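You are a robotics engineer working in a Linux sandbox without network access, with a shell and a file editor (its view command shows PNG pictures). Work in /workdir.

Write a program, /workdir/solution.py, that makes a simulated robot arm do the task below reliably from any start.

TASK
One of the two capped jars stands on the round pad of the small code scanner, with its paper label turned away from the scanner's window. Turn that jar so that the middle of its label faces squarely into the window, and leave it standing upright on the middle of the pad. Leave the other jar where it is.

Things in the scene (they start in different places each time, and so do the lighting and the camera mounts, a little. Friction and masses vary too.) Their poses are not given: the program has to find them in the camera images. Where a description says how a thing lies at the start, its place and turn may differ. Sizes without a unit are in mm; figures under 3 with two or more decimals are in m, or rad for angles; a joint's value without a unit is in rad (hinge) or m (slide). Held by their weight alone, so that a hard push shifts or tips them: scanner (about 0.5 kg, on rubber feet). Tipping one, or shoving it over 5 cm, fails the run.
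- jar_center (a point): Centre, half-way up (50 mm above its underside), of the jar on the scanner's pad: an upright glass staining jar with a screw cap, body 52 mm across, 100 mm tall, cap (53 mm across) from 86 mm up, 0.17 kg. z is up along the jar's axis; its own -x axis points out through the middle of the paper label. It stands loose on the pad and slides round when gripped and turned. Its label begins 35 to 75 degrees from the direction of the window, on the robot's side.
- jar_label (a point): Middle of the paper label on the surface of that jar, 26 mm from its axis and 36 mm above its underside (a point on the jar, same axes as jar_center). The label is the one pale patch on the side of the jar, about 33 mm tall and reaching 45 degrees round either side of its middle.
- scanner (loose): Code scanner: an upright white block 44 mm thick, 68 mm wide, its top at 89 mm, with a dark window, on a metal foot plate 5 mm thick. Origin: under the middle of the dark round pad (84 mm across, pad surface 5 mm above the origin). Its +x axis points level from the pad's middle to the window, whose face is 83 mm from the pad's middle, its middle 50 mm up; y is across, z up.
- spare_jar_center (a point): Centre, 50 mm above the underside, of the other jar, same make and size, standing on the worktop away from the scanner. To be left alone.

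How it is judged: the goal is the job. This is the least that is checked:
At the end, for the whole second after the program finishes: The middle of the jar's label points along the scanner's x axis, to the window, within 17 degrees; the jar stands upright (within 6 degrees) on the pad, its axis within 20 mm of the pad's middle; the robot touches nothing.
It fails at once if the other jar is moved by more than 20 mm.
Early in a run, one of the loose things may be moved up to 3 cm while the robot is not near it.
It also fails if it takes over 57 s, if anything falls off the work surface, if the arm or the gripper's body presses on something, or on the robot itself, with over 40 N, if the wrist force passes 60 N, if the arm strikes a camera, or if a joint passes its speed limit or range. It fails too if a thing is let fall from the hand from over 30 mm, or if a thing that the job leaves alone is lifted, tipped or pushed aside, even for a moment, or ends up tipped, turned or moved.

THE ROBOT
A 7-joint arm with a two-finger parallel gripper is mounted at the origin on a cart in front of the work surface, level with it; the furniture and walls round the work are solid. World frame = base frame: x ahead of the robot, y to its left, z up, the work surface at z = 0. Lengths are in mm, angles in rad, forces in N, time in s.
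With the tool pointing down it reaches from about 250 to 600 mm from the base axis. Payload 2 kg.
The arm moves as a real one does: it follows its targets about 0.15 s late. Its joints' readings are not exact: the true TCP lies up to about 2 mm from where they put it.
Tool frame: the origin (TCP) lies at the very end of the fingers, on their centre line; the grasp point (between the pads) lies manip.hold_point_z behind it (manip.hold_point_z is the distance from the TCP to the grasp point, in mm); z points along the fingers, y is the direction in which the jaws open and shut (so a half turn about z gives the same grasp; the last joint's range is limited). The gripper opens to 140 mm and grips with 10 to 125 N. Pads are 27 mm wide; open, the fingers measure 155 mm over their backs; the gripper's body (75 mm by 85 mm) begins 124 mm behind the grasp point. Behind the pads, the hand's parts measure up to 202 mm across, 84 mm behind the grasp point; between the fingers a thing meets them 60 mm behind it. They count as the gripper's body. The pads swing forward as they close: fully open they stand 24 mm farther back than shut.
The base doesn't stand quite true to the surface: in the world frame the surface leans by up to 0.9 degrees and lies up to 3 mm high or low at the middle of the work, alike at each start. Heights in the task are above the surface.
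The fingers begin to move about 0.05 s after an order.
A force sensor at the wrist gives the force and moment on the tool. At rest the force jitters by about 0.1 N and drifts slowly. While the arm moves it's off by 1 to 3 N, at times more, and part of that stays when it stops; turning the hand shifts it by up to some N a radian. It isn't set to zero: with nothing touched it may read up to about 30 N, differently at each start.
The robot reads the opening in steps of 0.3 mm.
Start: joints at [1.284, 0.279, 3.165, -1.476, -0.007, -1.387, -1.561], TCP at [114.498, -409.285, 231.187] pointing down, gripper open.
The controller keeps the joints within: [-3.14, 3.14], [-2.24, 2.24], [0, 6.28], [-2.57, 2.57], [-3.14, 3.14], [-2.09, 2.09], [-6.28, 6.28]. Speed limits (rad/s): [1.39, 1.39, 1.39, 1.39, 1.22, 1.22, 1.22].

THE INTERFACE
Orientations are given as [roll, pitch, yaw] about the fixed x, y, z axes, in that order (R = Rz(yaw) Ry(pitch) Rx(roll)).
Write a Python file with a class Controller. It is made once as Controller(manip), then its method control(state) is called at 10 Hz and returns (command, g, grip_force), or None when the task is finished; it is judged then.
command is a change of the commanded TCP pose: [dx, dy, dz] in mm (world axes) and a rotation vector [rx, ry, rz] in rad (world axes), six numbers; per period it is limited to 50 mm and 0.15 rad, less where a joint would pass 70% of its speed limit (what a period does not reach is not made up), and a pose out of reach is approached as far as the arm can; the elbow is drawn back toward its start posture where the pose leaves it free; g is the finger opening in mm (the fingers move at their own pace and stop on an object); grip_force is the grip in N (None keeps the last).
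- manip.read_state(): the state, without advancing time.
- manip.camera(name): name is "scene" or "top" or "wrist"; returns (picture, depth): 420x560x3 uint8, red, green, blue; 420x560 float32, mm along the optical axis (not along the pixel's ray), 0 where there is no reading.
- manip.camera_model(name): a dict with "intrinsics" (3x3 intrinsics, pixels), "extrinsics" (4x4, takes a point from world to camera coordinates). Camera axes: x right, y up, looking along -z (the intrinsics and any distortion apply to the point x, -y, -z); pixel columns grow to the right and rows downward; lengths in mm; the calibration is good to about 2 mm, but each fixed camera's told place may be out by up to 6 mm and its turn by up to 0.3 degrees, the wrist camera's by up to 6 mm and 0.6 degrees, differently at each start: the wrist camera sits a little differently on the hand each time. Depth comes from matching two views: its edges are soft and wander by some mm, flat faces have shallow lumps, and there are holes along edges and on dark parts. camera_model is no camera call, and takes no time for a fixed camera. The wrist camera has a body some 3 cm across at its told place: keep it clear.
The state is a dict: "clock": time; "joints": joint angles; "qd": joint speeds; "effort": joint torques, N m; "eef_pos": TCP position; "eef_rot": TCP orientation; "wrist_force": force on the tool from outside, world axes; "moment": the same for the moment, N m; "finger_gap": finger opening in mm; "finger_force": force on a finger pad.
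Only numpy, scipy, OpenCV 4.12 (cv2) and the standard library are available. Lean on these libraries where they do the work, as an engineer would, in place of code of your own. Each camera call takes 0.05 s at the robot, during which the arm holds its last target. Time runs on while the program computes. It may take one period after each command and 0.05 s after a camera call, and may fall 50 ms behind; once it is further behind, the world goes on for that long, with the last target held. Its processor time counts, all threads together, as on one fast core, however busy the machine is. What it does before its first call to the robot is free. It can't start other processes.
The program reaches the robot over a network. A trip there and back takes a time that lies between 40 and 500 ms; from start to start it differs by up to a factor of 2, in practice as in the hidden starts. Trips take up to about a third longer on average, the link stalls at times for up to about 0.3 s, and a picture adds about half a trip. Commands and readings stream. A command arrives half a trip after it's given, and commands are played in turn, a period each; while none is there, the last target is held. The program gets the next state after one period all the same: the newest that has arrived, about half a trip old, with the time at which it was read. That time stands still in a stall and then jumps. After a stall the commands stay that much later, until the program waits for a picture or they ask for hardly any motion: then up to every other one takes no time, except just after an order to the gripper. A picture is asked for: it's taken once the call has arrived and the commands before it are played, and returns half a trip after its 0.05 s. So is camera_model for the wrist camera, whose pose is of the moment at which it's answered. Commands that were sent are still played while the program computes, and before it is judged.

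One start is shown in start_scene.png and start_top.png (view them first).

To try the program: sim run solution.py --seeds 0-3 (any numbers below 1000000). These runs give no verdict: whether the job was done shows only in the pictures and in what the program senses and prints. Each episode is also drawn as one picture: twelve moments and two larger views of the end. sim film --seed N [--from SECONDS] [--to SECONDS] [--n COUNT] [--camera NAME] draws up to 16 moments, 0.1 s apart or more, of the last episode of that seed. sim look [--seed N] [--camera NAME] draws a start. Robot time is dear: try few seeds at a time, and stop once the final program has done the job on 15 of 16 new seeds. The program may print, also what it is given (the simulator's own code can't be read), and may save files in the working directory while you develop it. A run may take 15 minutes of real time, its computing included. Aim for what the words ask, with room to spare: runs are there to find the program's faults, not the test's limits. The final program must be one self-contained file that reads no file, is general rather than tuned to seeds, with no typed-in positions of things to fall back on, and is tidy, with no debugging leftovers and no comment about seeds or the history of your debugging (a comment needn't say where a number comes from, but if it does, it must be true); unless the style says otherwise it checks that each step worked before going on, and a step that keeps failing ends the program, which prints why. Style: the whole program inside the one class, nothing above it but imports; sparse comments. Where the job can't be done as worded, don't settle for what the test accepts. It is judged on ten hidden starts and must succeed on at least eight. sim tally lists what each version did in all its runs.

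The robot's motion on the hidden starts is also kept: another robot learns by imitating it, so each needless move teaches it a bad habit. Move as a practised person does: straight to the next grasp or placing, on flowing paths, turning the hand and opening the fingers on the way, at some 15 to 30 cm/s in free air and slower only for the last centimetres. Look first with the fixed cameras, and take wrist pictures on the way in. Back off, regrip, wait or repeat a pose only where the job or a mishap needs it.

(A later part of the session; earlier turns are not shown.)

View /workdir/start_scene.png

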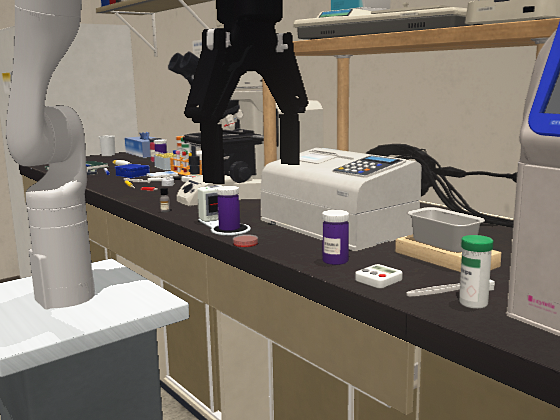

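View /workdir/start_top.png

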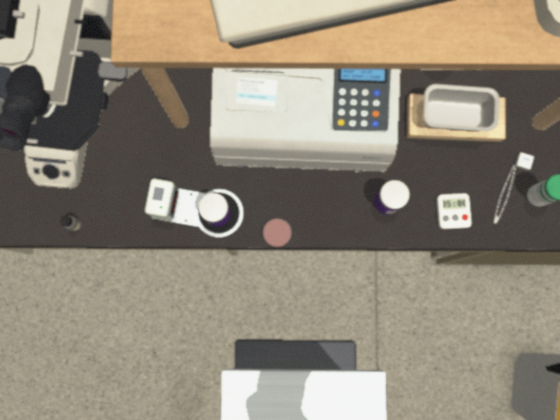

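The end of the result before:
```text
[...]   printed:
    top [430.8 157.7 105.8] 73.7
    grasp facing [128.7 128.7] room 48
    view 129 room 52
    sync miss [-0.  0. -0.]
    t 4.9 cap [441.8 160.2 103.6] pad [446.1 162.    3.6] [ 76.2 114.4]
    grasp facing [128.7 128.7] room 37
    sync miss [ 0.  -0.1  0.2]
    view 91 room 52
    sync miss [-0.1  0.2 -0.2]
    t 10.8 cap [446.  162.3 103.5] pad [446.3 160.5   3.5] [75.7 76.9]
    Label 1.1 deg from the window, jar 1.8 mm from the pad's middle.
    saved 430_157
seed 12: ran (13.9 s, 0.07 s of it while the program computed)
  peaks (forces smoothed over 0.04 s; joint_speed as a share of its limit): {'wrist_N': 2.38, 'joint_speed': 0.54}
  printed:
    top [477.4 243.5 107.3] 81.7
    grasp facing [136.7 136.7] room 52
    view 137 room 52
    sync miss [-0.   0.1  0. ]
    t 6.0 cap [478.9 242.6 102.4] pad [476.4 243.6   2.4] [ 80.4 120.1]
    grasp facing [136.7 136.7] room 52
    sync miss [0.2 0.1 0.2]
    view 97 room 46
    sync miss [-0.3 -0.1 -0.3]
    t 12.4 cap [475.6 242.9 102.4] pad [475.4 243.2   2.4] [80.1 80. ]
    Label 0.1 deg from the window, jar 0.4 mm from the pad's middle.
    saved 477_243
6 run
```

```bash
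cd /workdir; cat > fault.txt <<'E'

Dbg=Controller
class Controller(Dbg):
    n=0
    def survey(s):
        r=super().survey(); a=r['label']+s.K*np.pi/2
        r['cap']=r['cap']+30*s.level([a])[0]; print('FAULT',s.K); return r
    def measure(s,*a):
        r=super().measure(*a); s.n+=1
        if r and s.n==1 and s.K==0: r=dict(r,label=r['label']-0.3)
        if s.n==1 and s.K==1: r=None
        return r
E
for k in 0 1 2 3; do (cat solution.py tail.txt fault.txt; echo "    K=$k") > f$k.py; sim run f$k.py --seeds $((20+k)) | grep -v 'sync miss'; done
```

```text
seed 20: ran (20.33 s)
  peaks (forces smoothed over 0.04 s; joint_speed as a share of its limit): {'wrist_N': 2.72, 'joint_speed': 0.59}
  printed:
    top [451.9 128.1 108.3] 92.7
    FAULT 0
    grasp facing [147.7 147.7] room 52
    view 148 room 52
    t 5.8 cap [457.5 136.5 103.7] pad [454.5 136.8   3.7] [ 91.7 165.8]
    grasp facing [147.7 147.7] room 27
    view 91 room 52
    t 12.7 cap [453.9 136.2 103.4] pad [452.9 135.7   3.4] [ 91. 111.]
    Label 20.0 deg from the window, jar 1.1 mm from the pad's middle.
    grasp facing [90.8 90.8] room 30
    view 71 room 52
    t 18.8 cap [452.1 135.8 103.5] pad [452.3 136.1   3.5] [90.9 91.8]
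    Label 0.9 deg from the window, jar 0.4 mm from the pad's middle.
    saved 451_128
seed 20 drawn, picture: /workdir/pics/film_23_20.png
1 run
seed 21: ran (14.68 s, 0.05 s of it while the program computed)
  peaks (forces smoothed over 0.04 s; joint_speed as a share of its limit): {'wrist_N': 2.85, 'joint_speed': 0.7}
  printed:
    top [459.  131.7 111.7] 78.3
    FAULT 1
    grasp facing [133.3 133.3] room 52
    view 133 room 52
    t 5.0 cap [460.8 129.1 102.1] pad [462.  125.8   2.1] [ 81.1 130.1]
    No clear view of the jar and its label; shifting the camera.
    view 162 room 52
    t 6.8 cap [460.5 129.6 102.2] pad [462.  126.6   2.2] [ 81.4 130. ]
    grasp facing [160.9 160.9] room 34
    view 112 room 52
    t 13.2 cap [461.9 126.9 102.1] pad [461.9 124.4   2.1] [81.1 82.2]
    Label 1.1 deg from the window, jar 2.5 mm from the pad's middle.
    saved 458_131
seed 21 drawn, picture: /workdir/pics/film_24_21.png
1 run
seed 22: ran (12.98 s, 0.07 s of it while the program computed)
  peaks (forces smoothed over 0.04 s; joint_speed as a share of its limit): {'wrist_N': 2.69, 'joint_speed': 0.54}
  printed:
    top [459.7 109.9 104.7] 93.1
    FAULT 2
    grasp facing [148.1 193.1] room 23
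    view 162 room 52
    t 4.6 cap [462.9 111.2 103.2] pad [466.6 112.2   3.2] [ 95.8 162.2]
    grasp facing [162.5 162.5] room 24
    view 96 room 52
    t 11.6 cap [466.8 112.  102.8] pad [467.1 112.    2.8] [95.3 98. ]
    Label 2.8 deg from the window, jar 0.2 mm from the pad's middle.
    saved 459_109
seed 22 drawn, picture: /workdir/pics/film_25_22.png
1 run
seed 23: ran (15.15 s, 0.11 s of it while the program computed)
  peaks (forces smoothed over 0.04 s; joint_speed as a share of its limit): {'wrist_N': 2.69, 'joint_speed': 0.57}
  printed:
    top [486.2 197.5 104.2] 78.3
    FAULT 3
    grasp facing [133.3 133.3] room 24
    view 133 room 52
    t 5.9 cap [487.9 204.3 104.2] pad [487.4 200.    4.2] [ 79.1 143.9]
    grasp facing [133.3 148.3] room 23
    view 84 room 52
    t 13.6 cap [487.2 200.  104.3] pad [486.9 199.5   4.3] [78.4 78.4]
    Label 0.1 deg from the window, jar 0.6 mm from the pad's middle.
    saved 486_197
seed 23 drawn, picture: /workdir/pics/film_26_23.png
1 run
```

```bash
cd /workdir; sed -n 1,215p solution.py; awk 'length>120' solution.py; sim run solution.py --seeds 100-107 | grep -v printed
```

```text
import cv2
import numpy as np
from scipy import ndimage
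from scipy.optimize import least_squares
from scipy.spatial import cKDTree
from scipy.spatial.transform import Rotation as Rot


class Controller:
    """Turns the jar on the scanner's pad until its label faces the window.

    Lengths are in mm and angles in rad. The hand's "facing" is the compass direction
    of its camera side (tool -x); the jaws lie across it.
    """

    DT = 0.1
    JAR_RADIUS, JAR_HEIGHT = 26.0, 100.0
    CAP_RADIUS, CAP_HEIGHT = 26.5, 14.0
    LABEL_HEIGHT, LABEL_HALF_ARC = 36.0, np.radians(43)
    LABEL_START = np.radians(55)
    PAD_RADIUS = 42.0
    BLOCK_DISTANCE, BLOCK_BELOW_CAP = 105.0, 16.0
    PAD_HALF_WIDTH, OPEN_SETBACK = 13.5, 24.0

    OPENING, GRIP_FORCE, GRIP_DEPTH, LIFT = 80.0, 25.0, 28.0, 5.0
    VIEW_TILT, VIEW_DISTANCE = np.radians(16), 70.0
    TURN_RATE, FORCE_LIMIT, MARGIN = 0.78, 20.0, 22.0
    ANGLE_TOLERANCE, CENTRE_TOLERANCE = np.radians(8), 7.0
    ATTEMPTS = 3

    # Balls (x, y, z, radius; tool frame) that stand for the fingers, the body, the wrist and its camera.
    HAND = np.array([[0, side * y, -z, r] for side in (1, -1)
                     for y, z, r in ((42, 12, 14), (45, 40, 15), (55, 75, 20), (55, 110, 22))]
                    + [[0, 0, -z, 48] for z in (170, 230, 300, 370)] + [[-53, 7, -236, 22]], float)

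    class Failure(Exception):
        pass

    def __init__(self, manip):
        self.manip = manip
        self.state = self.pos = self.rot = self.rest_force = None
        self.lens = self.mount = self.obstacles = None
        self.gap = 140.0
        self.steps = self.job()

    def control(self, state):
        self.state = state
        try:
            return next(self.steps, None)
        except self.Failure as reason:
            print("Stopped:", reason)
            return None

    # The job

    def job(self):
        scene = self.survey()
        view = self.choose_view(scene["cap"], scene["label"], 0.25, self.choose_grasp(scene, scene["label"])[0])
        yield from self.travel(*view)
        scene = yield from self.inspect(scene["cap"])
        for _ in range(self.ATTEMPTS):
            if (yield from self.grasp(scene)):
                yield from self.turn(scene)
                cap, label = scene["pad"] + [0, 0, self.JAR_HEIGHT], scene["axis"]
            else:
                print("The jaws did not close squarely on the cap.")
                cap, label = scene["cap"], scene["label"]
            yield from self.withdraw(cap, label)
            scene = yield from self.inspect(cap)
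            angle = abs(self.wrap(scene["axis"] - scene["label"]))
            offset = np.linalg.norm((scene["cap"] - scene["pad"])[:2])
            print(f"Label {np.degrees(angle):.1f} deg from the window, jar {offset:.1f} mm from the pad's middle.")
            if angle < self.ANGLE_TOLERANCE and offset < self.CENTRE_TOLERANCE:
                return
        raise self.Failure(f"the jar is still not in place after {self.ATTEMPTS} attempts")

    def survey(self):
        """Calibrates the wrist camera, then finds the jar, the scanner and their neighbours from above."""
        picture, depth = self.manip.camera("wrist")
        model = self.manip.camera_model("wrist")
        self.sync()
        self.lens = model["intrinsics"]
        self.mount = self.calibrate(picture, depth, np.linalg.inv(model["extrinsics"] @ self.hand_matrix()))
        model = self.manip.camera_model("top")
        for _ in range(self.ATTEMPTS):
            points = self.cloud(self.manip.camera("top")[1], model["intrinsics"], np.linalg.inv(model["extrinsics"]))
            found = self.find_cap_and_block(points)
            if found:
                break
        else:
            raise self.Failure("the top camera shows no jar in front of a scanner")
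        cap, block = found
        points = points[points[:, 2] > 60]
        from_cap, from_block = (np.linalg.norm((points - top)[:, :2], axis=1) for top in found)
        self.obstacles = cKDTree(points[(from_cap > 42) & (from_block > 55) & (from_cap < 300)])
        axis = self.heading(block - cap)
        return {"cap": cap, "axis": axis, "label": axis + self.robot_side(cap, axis) * self.LABEL_START}

    def inspect(self, cap):
        """Measures the jar and the scanner with the wrist camera, shifting the view if it must."""
        for attempt in range(self.ATTEMPTS):
            if attempt:
                print("No clear view of the jar and its label; shifting the camera.")
                facing = self.facing() + self.robot_side(cap, self.facing()) * (0.5 if attempt == 1 else -0.9)
                goal, rot = self.choose_view(cap + [0, 0, 20], facing, 0.2, facing)
                yield from self.follow([self.pos, goal], rot, 150)
            yield from self.hold(2)  # the arm trails its target
            picture, depth = self.manip.camera("wrist")
            self.sync()
            scene = self.measure(picture, depth, self.hand_matrix() @ self.mount, cap)
            if scene:
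                return scene
        raise self.Failure("the wrist camera cannot make out the jar, its label and the scanner")

    def grasp(self, scene):
        facing, room = self.choose_grasp(scene, self.facing())
        if room < 0:
            raise self.Failure("there is no room to turn the hand round the jar")
        above, goal = scene["cap"] + [0, 0, 40], scene["cap"] - [0, 0, self.GRIP_DEPTH]
        yield from self.follow([self.pos, above, above, goal], self.hand(facing), 150, turn_span=(0, 0.85), braking=0.7)
        yield from self.hold(1)
        yield from self.move_jaws(0.0)
        self.sync()
        return abs(self.state["finger_gap"] - 2 * self.CAP_RADIUS) < 5 and np.linalg.norm(self.pos - goal) < 6

    def turn(self, scene):
        """Turns and centres the jar in one low hop, so that it does not drag the scanner."""
        goal = np.r_[scene["pad"][:2], self.pos[2]]
        rot = Rot.from_euler("z", self.wrap(scene["axis"] - scene["label"])) * self.rot
        up = np.array([0, 0, self.LIFT * 4 / 3])
        yield from self.follow([self.pos, self.pos + up, goal + up, goal], rot, 30)
        yield from self.hold(1)

    def withdraw(self, cap, label):
        """Lets go and rises to where the label can be seen."""
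        yield from self.move_jaws(self.OPENING)
        goal, rot = self.choose_view(cap, label, 0.6, self.facing())
        above = np.r_[self.pos[:2], cap[2] + 40]
        yield from self.follow([self.pos, above, above, goal], rot, 160, turn_span=(0.15, 1))

    # Planning

    def choose_view(self, cap, label, spread, preferred):
        """A pose that points the hand at the cap from the label's side, clear of the neighbours."""
        facings = label + np.clip(self.wrap(preferred - label) + np.linspace(-2, 2, 25) * spread, -spread, spread)
        rots = [self.hand(facing, self.VIEW_TILT) for facing in facings]
        poses = [(cap - rot.apply([0, 0, self.VIEW_DISTANCE]), rot) for rot in rots]
        room = np.array([self.room(*pose) for pose in poses])
        best = np.argmax(np.minimum(room, 2 * self.MARGIN) - 10 * np.abs(self.wrap(facings - preferred)))
        if room[best] < 0:
            raise self.Failure("there is no room to look at the label")
        return poses[best]

    def choose_grasp(self, scene, preferred):
        """The facing nearest the preferred one that leaves room all through the turn, and that room."""
        tip = scene["cap"] - [0, 0, self.GRIP_DEPTH]
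        shifts = np.radians(np.arange(-180, 181, 5))
        room = [self.room(tip, self.hand(preferred + shift)) for shift in shifts]
        sweep = np.linspace(0, self.wrap(scene["axis"] - scene["label"]), 16)
        choices = shifts[np.abs(shifts) < 1.6]
        worst = np.interp(choices[:, None] + sweep, shifts, room).min(axis=1)
        best = np.argmax(np.minimum(worst, self.MARGIN) - 4 * np.abs(choices))
        return preferred + choices[best], worst[best]

    def room(self, pos, rot):
        distances = self.obstacles.query(pos + rot.apply(self.HAND[:, :3]), distance_upper_bound=100)[0]
        return (np.minimum(distances, 100) - self.HAND[:, 3]).min()

    # Motion

    def travel(self, goal, rot):
        """Swings round the base to the goal, keeping its height until near it."""
        bend = self.wrap(self.heading(goal) - self.heading(self.pos))
        reach = 0.7 * 4 / 3 * np.tan(bend / 4)
        leave = self.pos + reach * np.cross([0, 0, 1], self.pos)
        arrive = goal - reach * np.cross([0, 0, 1], goal)
        arrive[2] = max(self.pos[2], goal[2])
        self.gap = self.OPENING
        yield from self.follow([self.pos, leave, arrive, goal], rot, 270, braking=0.7)

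    def follow(self, knots, rot, speed, turn_span=(0, 1), braking=0.5):
        """Moves along a Bezier curve with eased ends, turning to rot over turn_span of the way."""
        u = np.linspace(0, 1, 200)
        curve = np.array(knots, float)[:, None] * np.ones((1, len(u), 1))
        while len(curve) > 1:
            curve = curve[:-1] + u[:, None] * np.diff(curve, axis=0)
        curve = curve[0]
        length = np.r_[0, np.cumsum(np.linalg.norm(np.diff(curve, axis=0), axis=1))]
        start, turn = self.rot, (rot * self.rot.inv()).as_rotvec()
        turning = (abs(turn[2]) + 2 * np.linalg.norm(turn[:2])) / self.TURN_RATE  # tilting also winds the wrist
        cruise = max(length[-1] / speed, turning / (turn_span[1] - turn_span[0]), 0.3)
        count = int(np.ceil((cruise + (0.4 + braking) / 2) / self.DT))
        t = (np.arange(count) + 0.5) * self.DT
        pace = np.minimum(t / 0.4, (count * self.DT - t) / braking).clip(0, 1)
        progress = np.cumsum(pace ** 2 * (3 - 2 * pace))
        progress /= progress[-1]
        turned = np.interp(progress, turn_span, [0, 1])
        turned[1:-1] = np.convolve(turned, [0.25, 0.5, 0.25], "valid")
        for s, share in zip(progress, turned):
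            pos = np.array([np.interp(s * length[-1], length, c) for c in curve.T])
            yield self.command(pos, Rot.from_rotvec(share * turn) * start)

    def command(self, pos, rot):
        if np.linalg.norm(self.state["wrist_force"] - self.rest_force) > self.FORCE_LIMIT:
            raise self.Failure("the hand ran into something")
        change = np.r_[pos - self.pos, (rot * self.rot.inv()).as_rotvec()]
        self.pos, self.rot = pos, rot
        return change, self.gap, self.GRIP_FORCE

    def hold(self, periods):
        for _ in range(periods):
            yield self.command(self.pos, self.rot)

    def move_jaws(self, gap):
        """Holds still until the jaws have opened, have shut or have a grip."""
seed 100: ran (14.86 s, 0.19 s of it while the program computed)
  peaks (forces smoothed over 0.04 s; joint_speed as a share of its limit): {'wrist_N': 2.33, 'joint_speed': 0.54}
    Label 0.7 deg from the window, jar 1.0 mm from the pad's middle.
seed 101: ran (12.6 s)
  peaks (forces smoothed over 0.04 s; joint_speed as a share of its limit): {'wrist_N': 2.85, 'joint_speed': 0.51}
    Label 2.4 deg from the window, jar 0.6 mm from the pad's middle.
seed 102: ran (14.36 s, 0.14 s of it while the program computed)
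  peaks (forces smoothed over 0.04 s; joint_speed as a share of its limit): {'wrist_N': 2.23, 'joint_speed': 0.53}
    Label 0.6 deg from the window, jar 2.2 mm from the pad's middle.
seed 103: ran (12.72 s, 0.18 s of it while the program computed)
  peaks (forces smoothed over 0.04 s; joint_speed as a share of its limit): {'wrist_N': 2.6, 'joint_speed': 0.52}
    Label 2.0 deg from the window, jar 1.1 mm from the pad's middle.
seed 104: ran (13.36 s)
  peaks (forces smoothed over 0.04 s; joint_speed as a share of its limit): {'wrist_N': 2.47, 'joint_speed': 0.54}
    Label 0.7 deg from the window, jar 0.9 mm from the pad's middle.
seed 105: ran (14.81 s, 0.05 s of it while the program computed)
  peaks (forces smoothed over 0.04 s; joint_speed as a share of its limit): {'wrist_N': 2.85, 'joint_speed': 0.54}
    Label 0.1 deg from the window, jar 0.2 mm from the pad's middle.
seed 106: ran (13.17 s, 0.05 s of it while the program computed)
  peaks (forces smoothed over 0.04 s; joint_speed as a share of its limit): {'wrist_N': 2.51, 'joint_speed': 0.51}
    Label 1.6 deg from the window, jar 1.2 mm from the pad's middle.
seed 107: ran (13.54 s, 0.11 s of it while the program computed)
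  peaks (forces smoothed over 0.04 s; joint_speed as a share of its limit): {'wrist_N': 2.63, 'joint_speed': 0.55}
    Label 2.1 deg from the window, jar 1.6 mm from the pad's middle.
seed 100 drawn, picture: /workdir/pics/film_34_100.png
seed 101 drawn, picture: /workdir/pics/film_34_101.png
seed 102 drawn, picture: /workdir/pics/film_34_102.png
seed 103 drawn, picture: /workdir/pics/film_34_103.png
seed 104 drawn, picture: /workdir/pics/film_34_104.png
seed 105 drawn, picture: /workdir/pics/film_34_105.png
seed 106 drawn, picture: /workdir/pics/film_34_106.png
seed 107 drawn, picture: /workdir/pics/film_34_107.png
8 run
```

```bash
cd /workdir; sim run solution.py --seeds 108-115 | grep -v -e printed -e drawn; sim tally
python3 - <<'E'
import cv2,numpy as np,glob
T=[]
for s in range(100,116):
    im=cv2.imread(glob.glob(f'pics/film_*_{s}.png')[0]);w=im[675:,:600][20:300,150:450].copy();t=im[675:,600:][90:370,100:500][:,:400]
    w=cv2.resize(w,None,fx=1.5,fy=1.5);cv2.putText(w,str(s),(5,25),0,.8,(0,255,255),2);T.append(w)
cv2.imwrite('a.png',np.vstack([np.hstack(T[i:i+4]) for i in range(0,16,4)]))
E
sim film --seed 104 --from 5 --to 12 --n 16 --camera wrist
```

View /workdir/a.png

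```text
seed 108: ran (15.07 s)
  peaks (forces smoothed over 0.04 s; joint_speed as a share of its limit): {'wrist_N': 3.13, 'joint_speed': 0.64}
    Label 1.7 deg from the window, jar 0.9 mm from the pad's middle.
seed 109: ran (14.9 s, 0.15 s of it while the program computed)
  peaks (forces smoothed over 0.04 s; joint_speed as a share of its limit): {'wrist_N': 2.56, 'joint_speed': 0.55}
    Label 1.2 deg from the window, jar 0.8 mm from the pad's middle.
seed 110: ran (14.75 s, 0.05 s of it while the program computed)
  peaks (forces smoothed over 0.04 s; joint_speed as a share of its limit): {'wrist_N': 2.38, 'joint_speed': 0.55}
    Label 0.6 deg from the window, jar 0.9 mm from the pad's middle.
seed 111: ran (13.63 s, 0.06 s of it while the program computed)
  peaks (forces smoothed over 0.04 s; joint_speed as a share of its limit): {'wrist_N': 2.77, 'joint_speed': 0.56}
    Label 0.9 deg from the window, jar 1.0 mm from the pad's middle.
seed 112: ran (12.95 s, 0.07 s of it while the program computed)
  peaks (forces smoothed over 0.04 s; joint_speed as a share of its limit): {'wrist_N': 3.0, 'joint_speed': 0.59}
    Label 1.0 deg from the window, jar 0.0 mm from the pad's middle.
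seed 113: ran (14.03 s, 0.13 s of it while the program computed)
  peaks (forces smoothed over 0.04 s; joint_speed as a share of its limit): {'wrist_N': 3.08, 'joint_speed': 0.51}
    Label 0.9 deg from the window, jar 2.5 mm from the pad's middle.
seed 114: ran (12.25 s, 0.15 s of it while the program computed)
  peaks (forces smoothed over 0.04 s; joint_speed as a share of its limit): {'wrist_N': 3.12, 'joint_speed': 0.54}
    Label 2.3 deg from the window, jar 0.2 mm from the pad's middle.
seed 115: ran (14.0 s, 0.11 s of it while the program computed)
  peaks (forces smoothed over 0.04 s; joint_speed as a share of its limit): {'wrist_N': 2.85, 'joint_speed': 0.53}
    Label 0.6 deg from the window, jar 1.1 mm from the pad's middle.
8 run
version 1, grab.py: 6 runs, on seeds 0-5; peak wrist force 0 N, highest fall 0 mm, largest shift of a thing to be left alone 0 mm
version 2, probe.py: 4 runs, on seeds 0-3; peak wrist force 1 N, highest fall 0 mm, largest shift of a thing to be left alone 0 mm
version 3, dbg.py: 2 runs, on seeds 0-1; peak wrist force 2 N, highest fall 0 mm, largest shift of a thing to be left alone 0 mm
version 4, dbg.py: 4 runs, on seeds 0,4-6; peak wrist force 3 N, highest fall 0 mm, largest shift of a thing to be left alone 0 mm
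version 5, dbg.py: 6 runs, on seeds 7-12; peak wrist force 3 N, highest fall 0 mm, largest shift of a thing to be left alone 0 mm
version 6, f0.py: 1 runs, on seeds 20; peak wrist force 3 N, highest fall 0 mm, largest shift of a thing to be left alone 0 mm
version 7, f1.py: 1 runs, on seeds 21; peak wrist force 3 N, highest fall 0 mm, largest shift of a thing to be left alone 0 mm
version 8, f2.py: 1 runs, on seeds 22; peak wrist force 3 N, highest fall 0 mm, largest shift of a thing to be left alone 0 mm
version 9, f3.py: 1 runs, on seeds 23; peak wrist force 3 N, highest fall 0 mm, largest shift of a thing to be left alone 0 mm
version 10, solution.py as it stands: 16 runs, on seeds 100-115; peak wrist force 3 N, highest fall 0 mm, largest shift of a thing to be left alone 0 mm
picture: /workdir/pics/part_0_104.png
```

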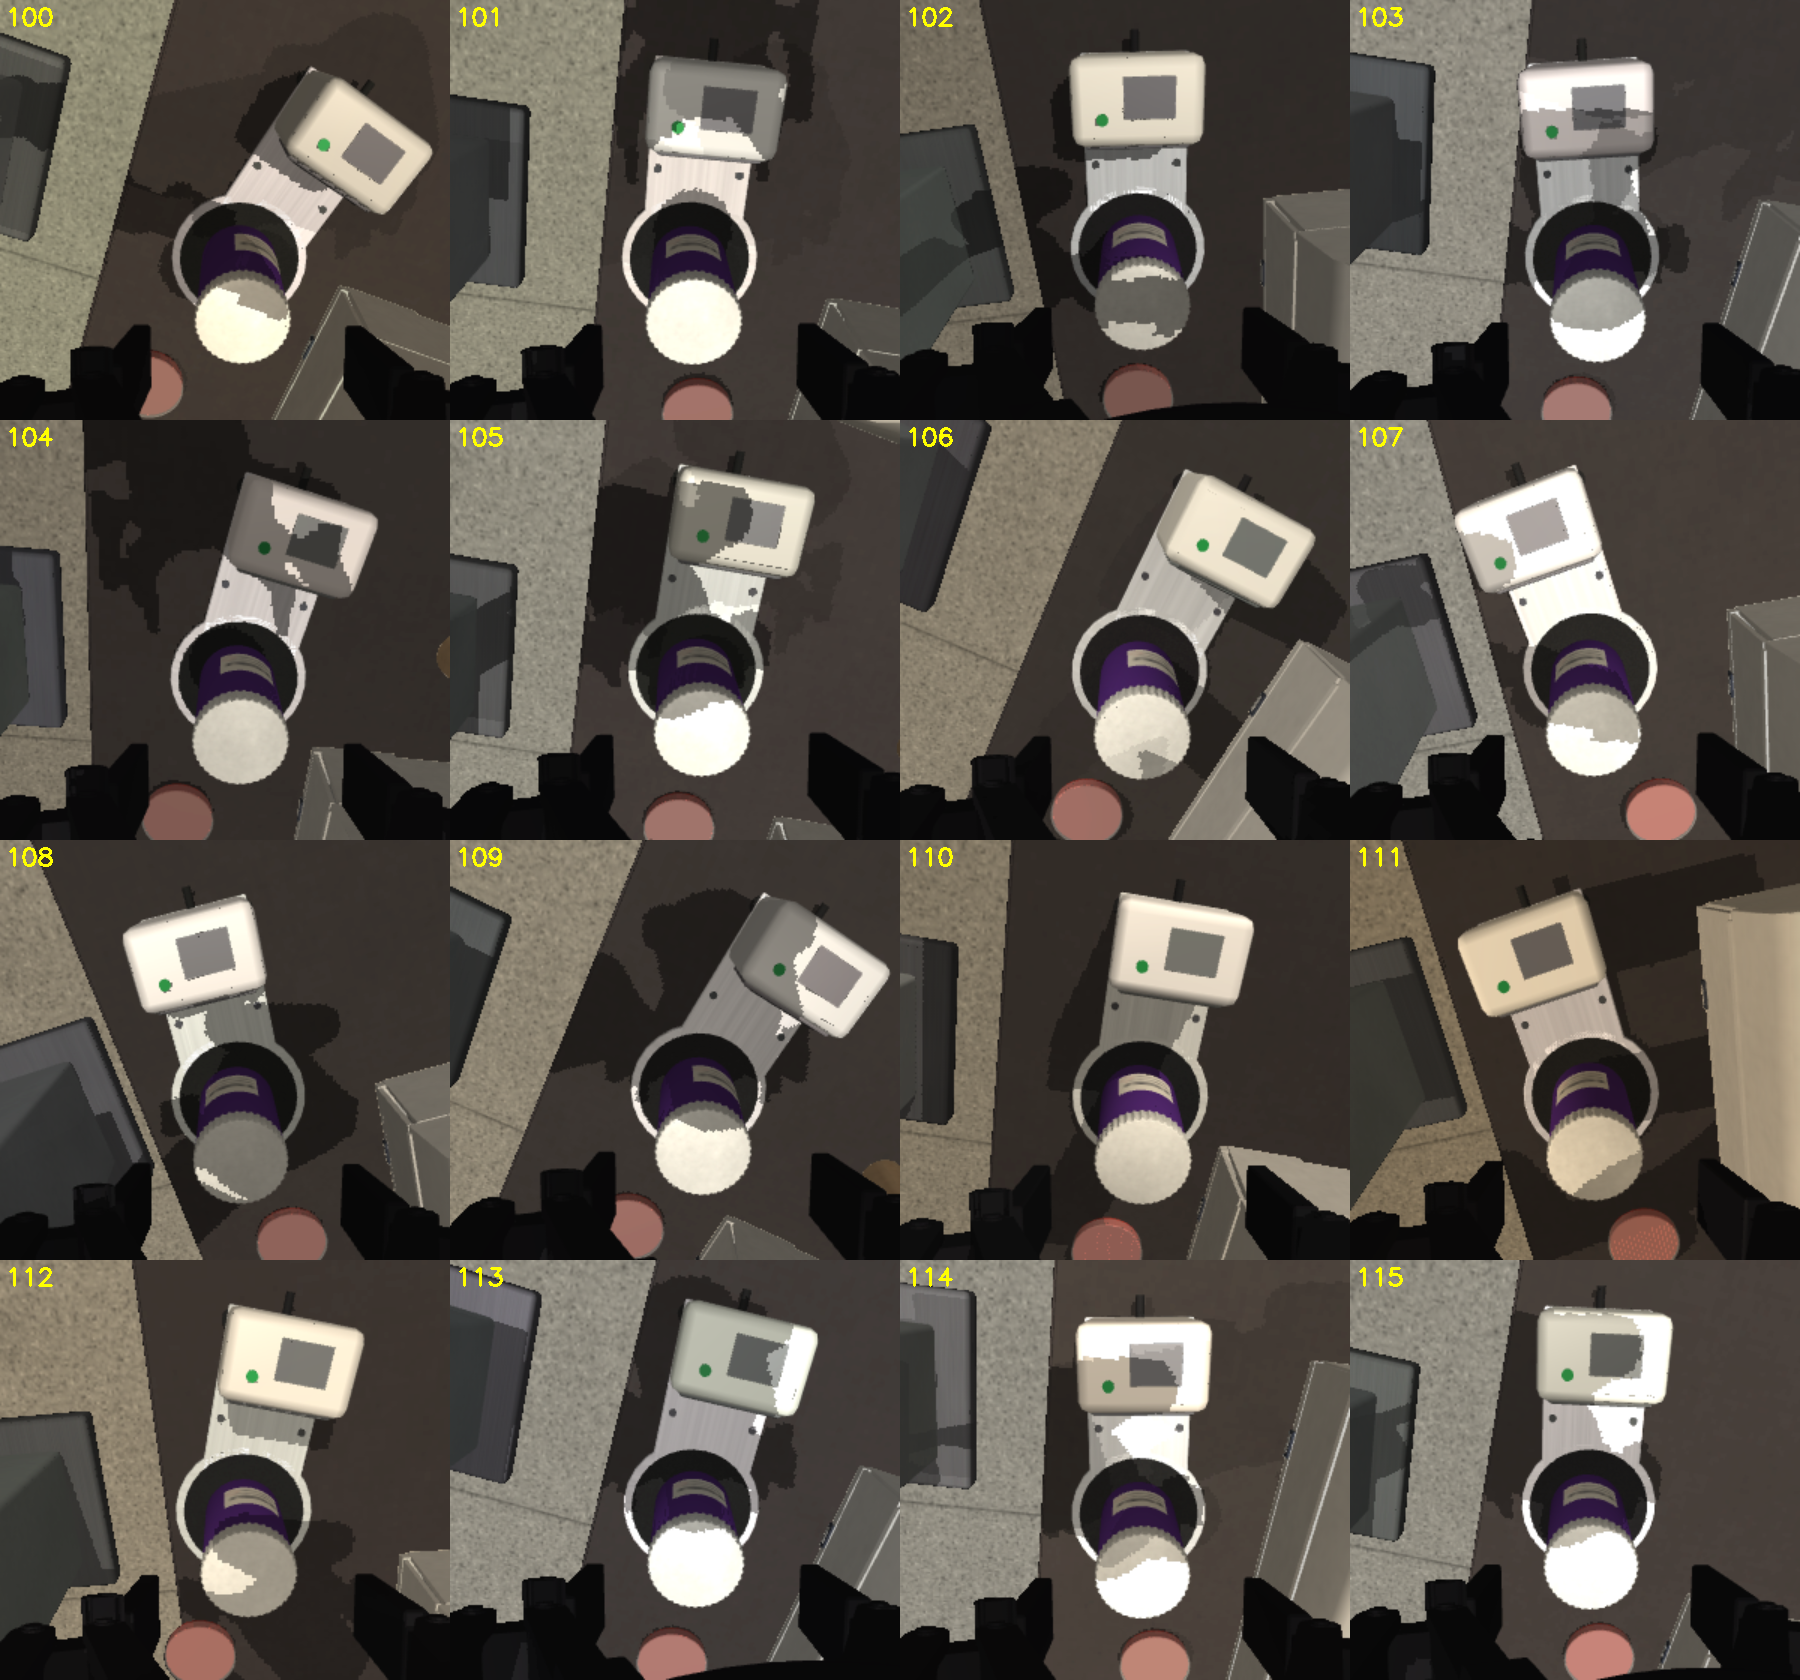

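View /workdir/pics/part_0_104.png

```bash
cd /workdir; mkdir -p dev; mv grab.py probe.py v.py v2.py v3.py off.py show.py lg.py geo.py ax.py dbg.py f?.py tail.txt fault.txt a.png b.png c.png data dev/; rm -rf __pycache__; ls; sim tally | tail -1
```

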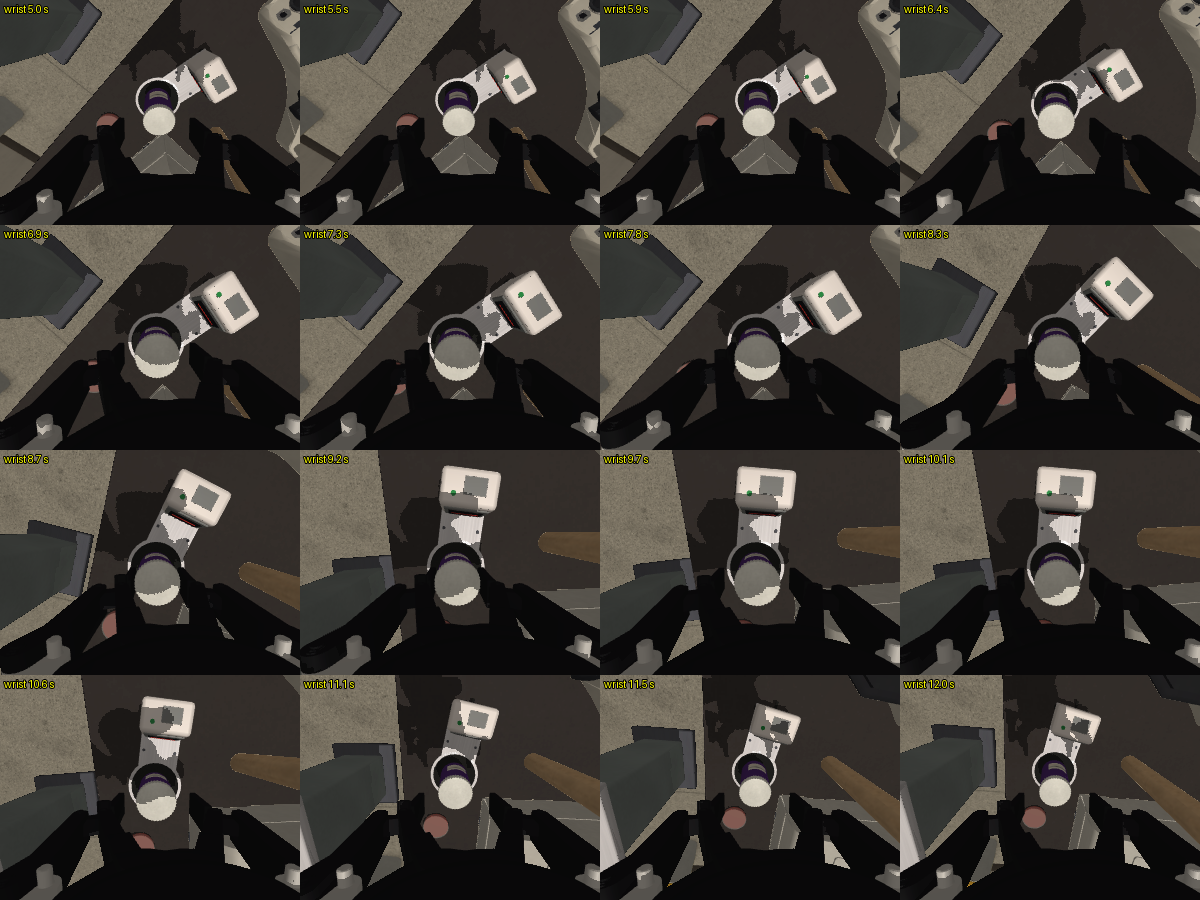

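```text
dev
pics
solution.py
start_scene.png
start_top.png
version 10, solution.py as it stands: 16 runs, on seeds 100-115; peak wrist force 3 N, highest fall 0 mm, largest shift of a thing to be left alone 0 mm
```

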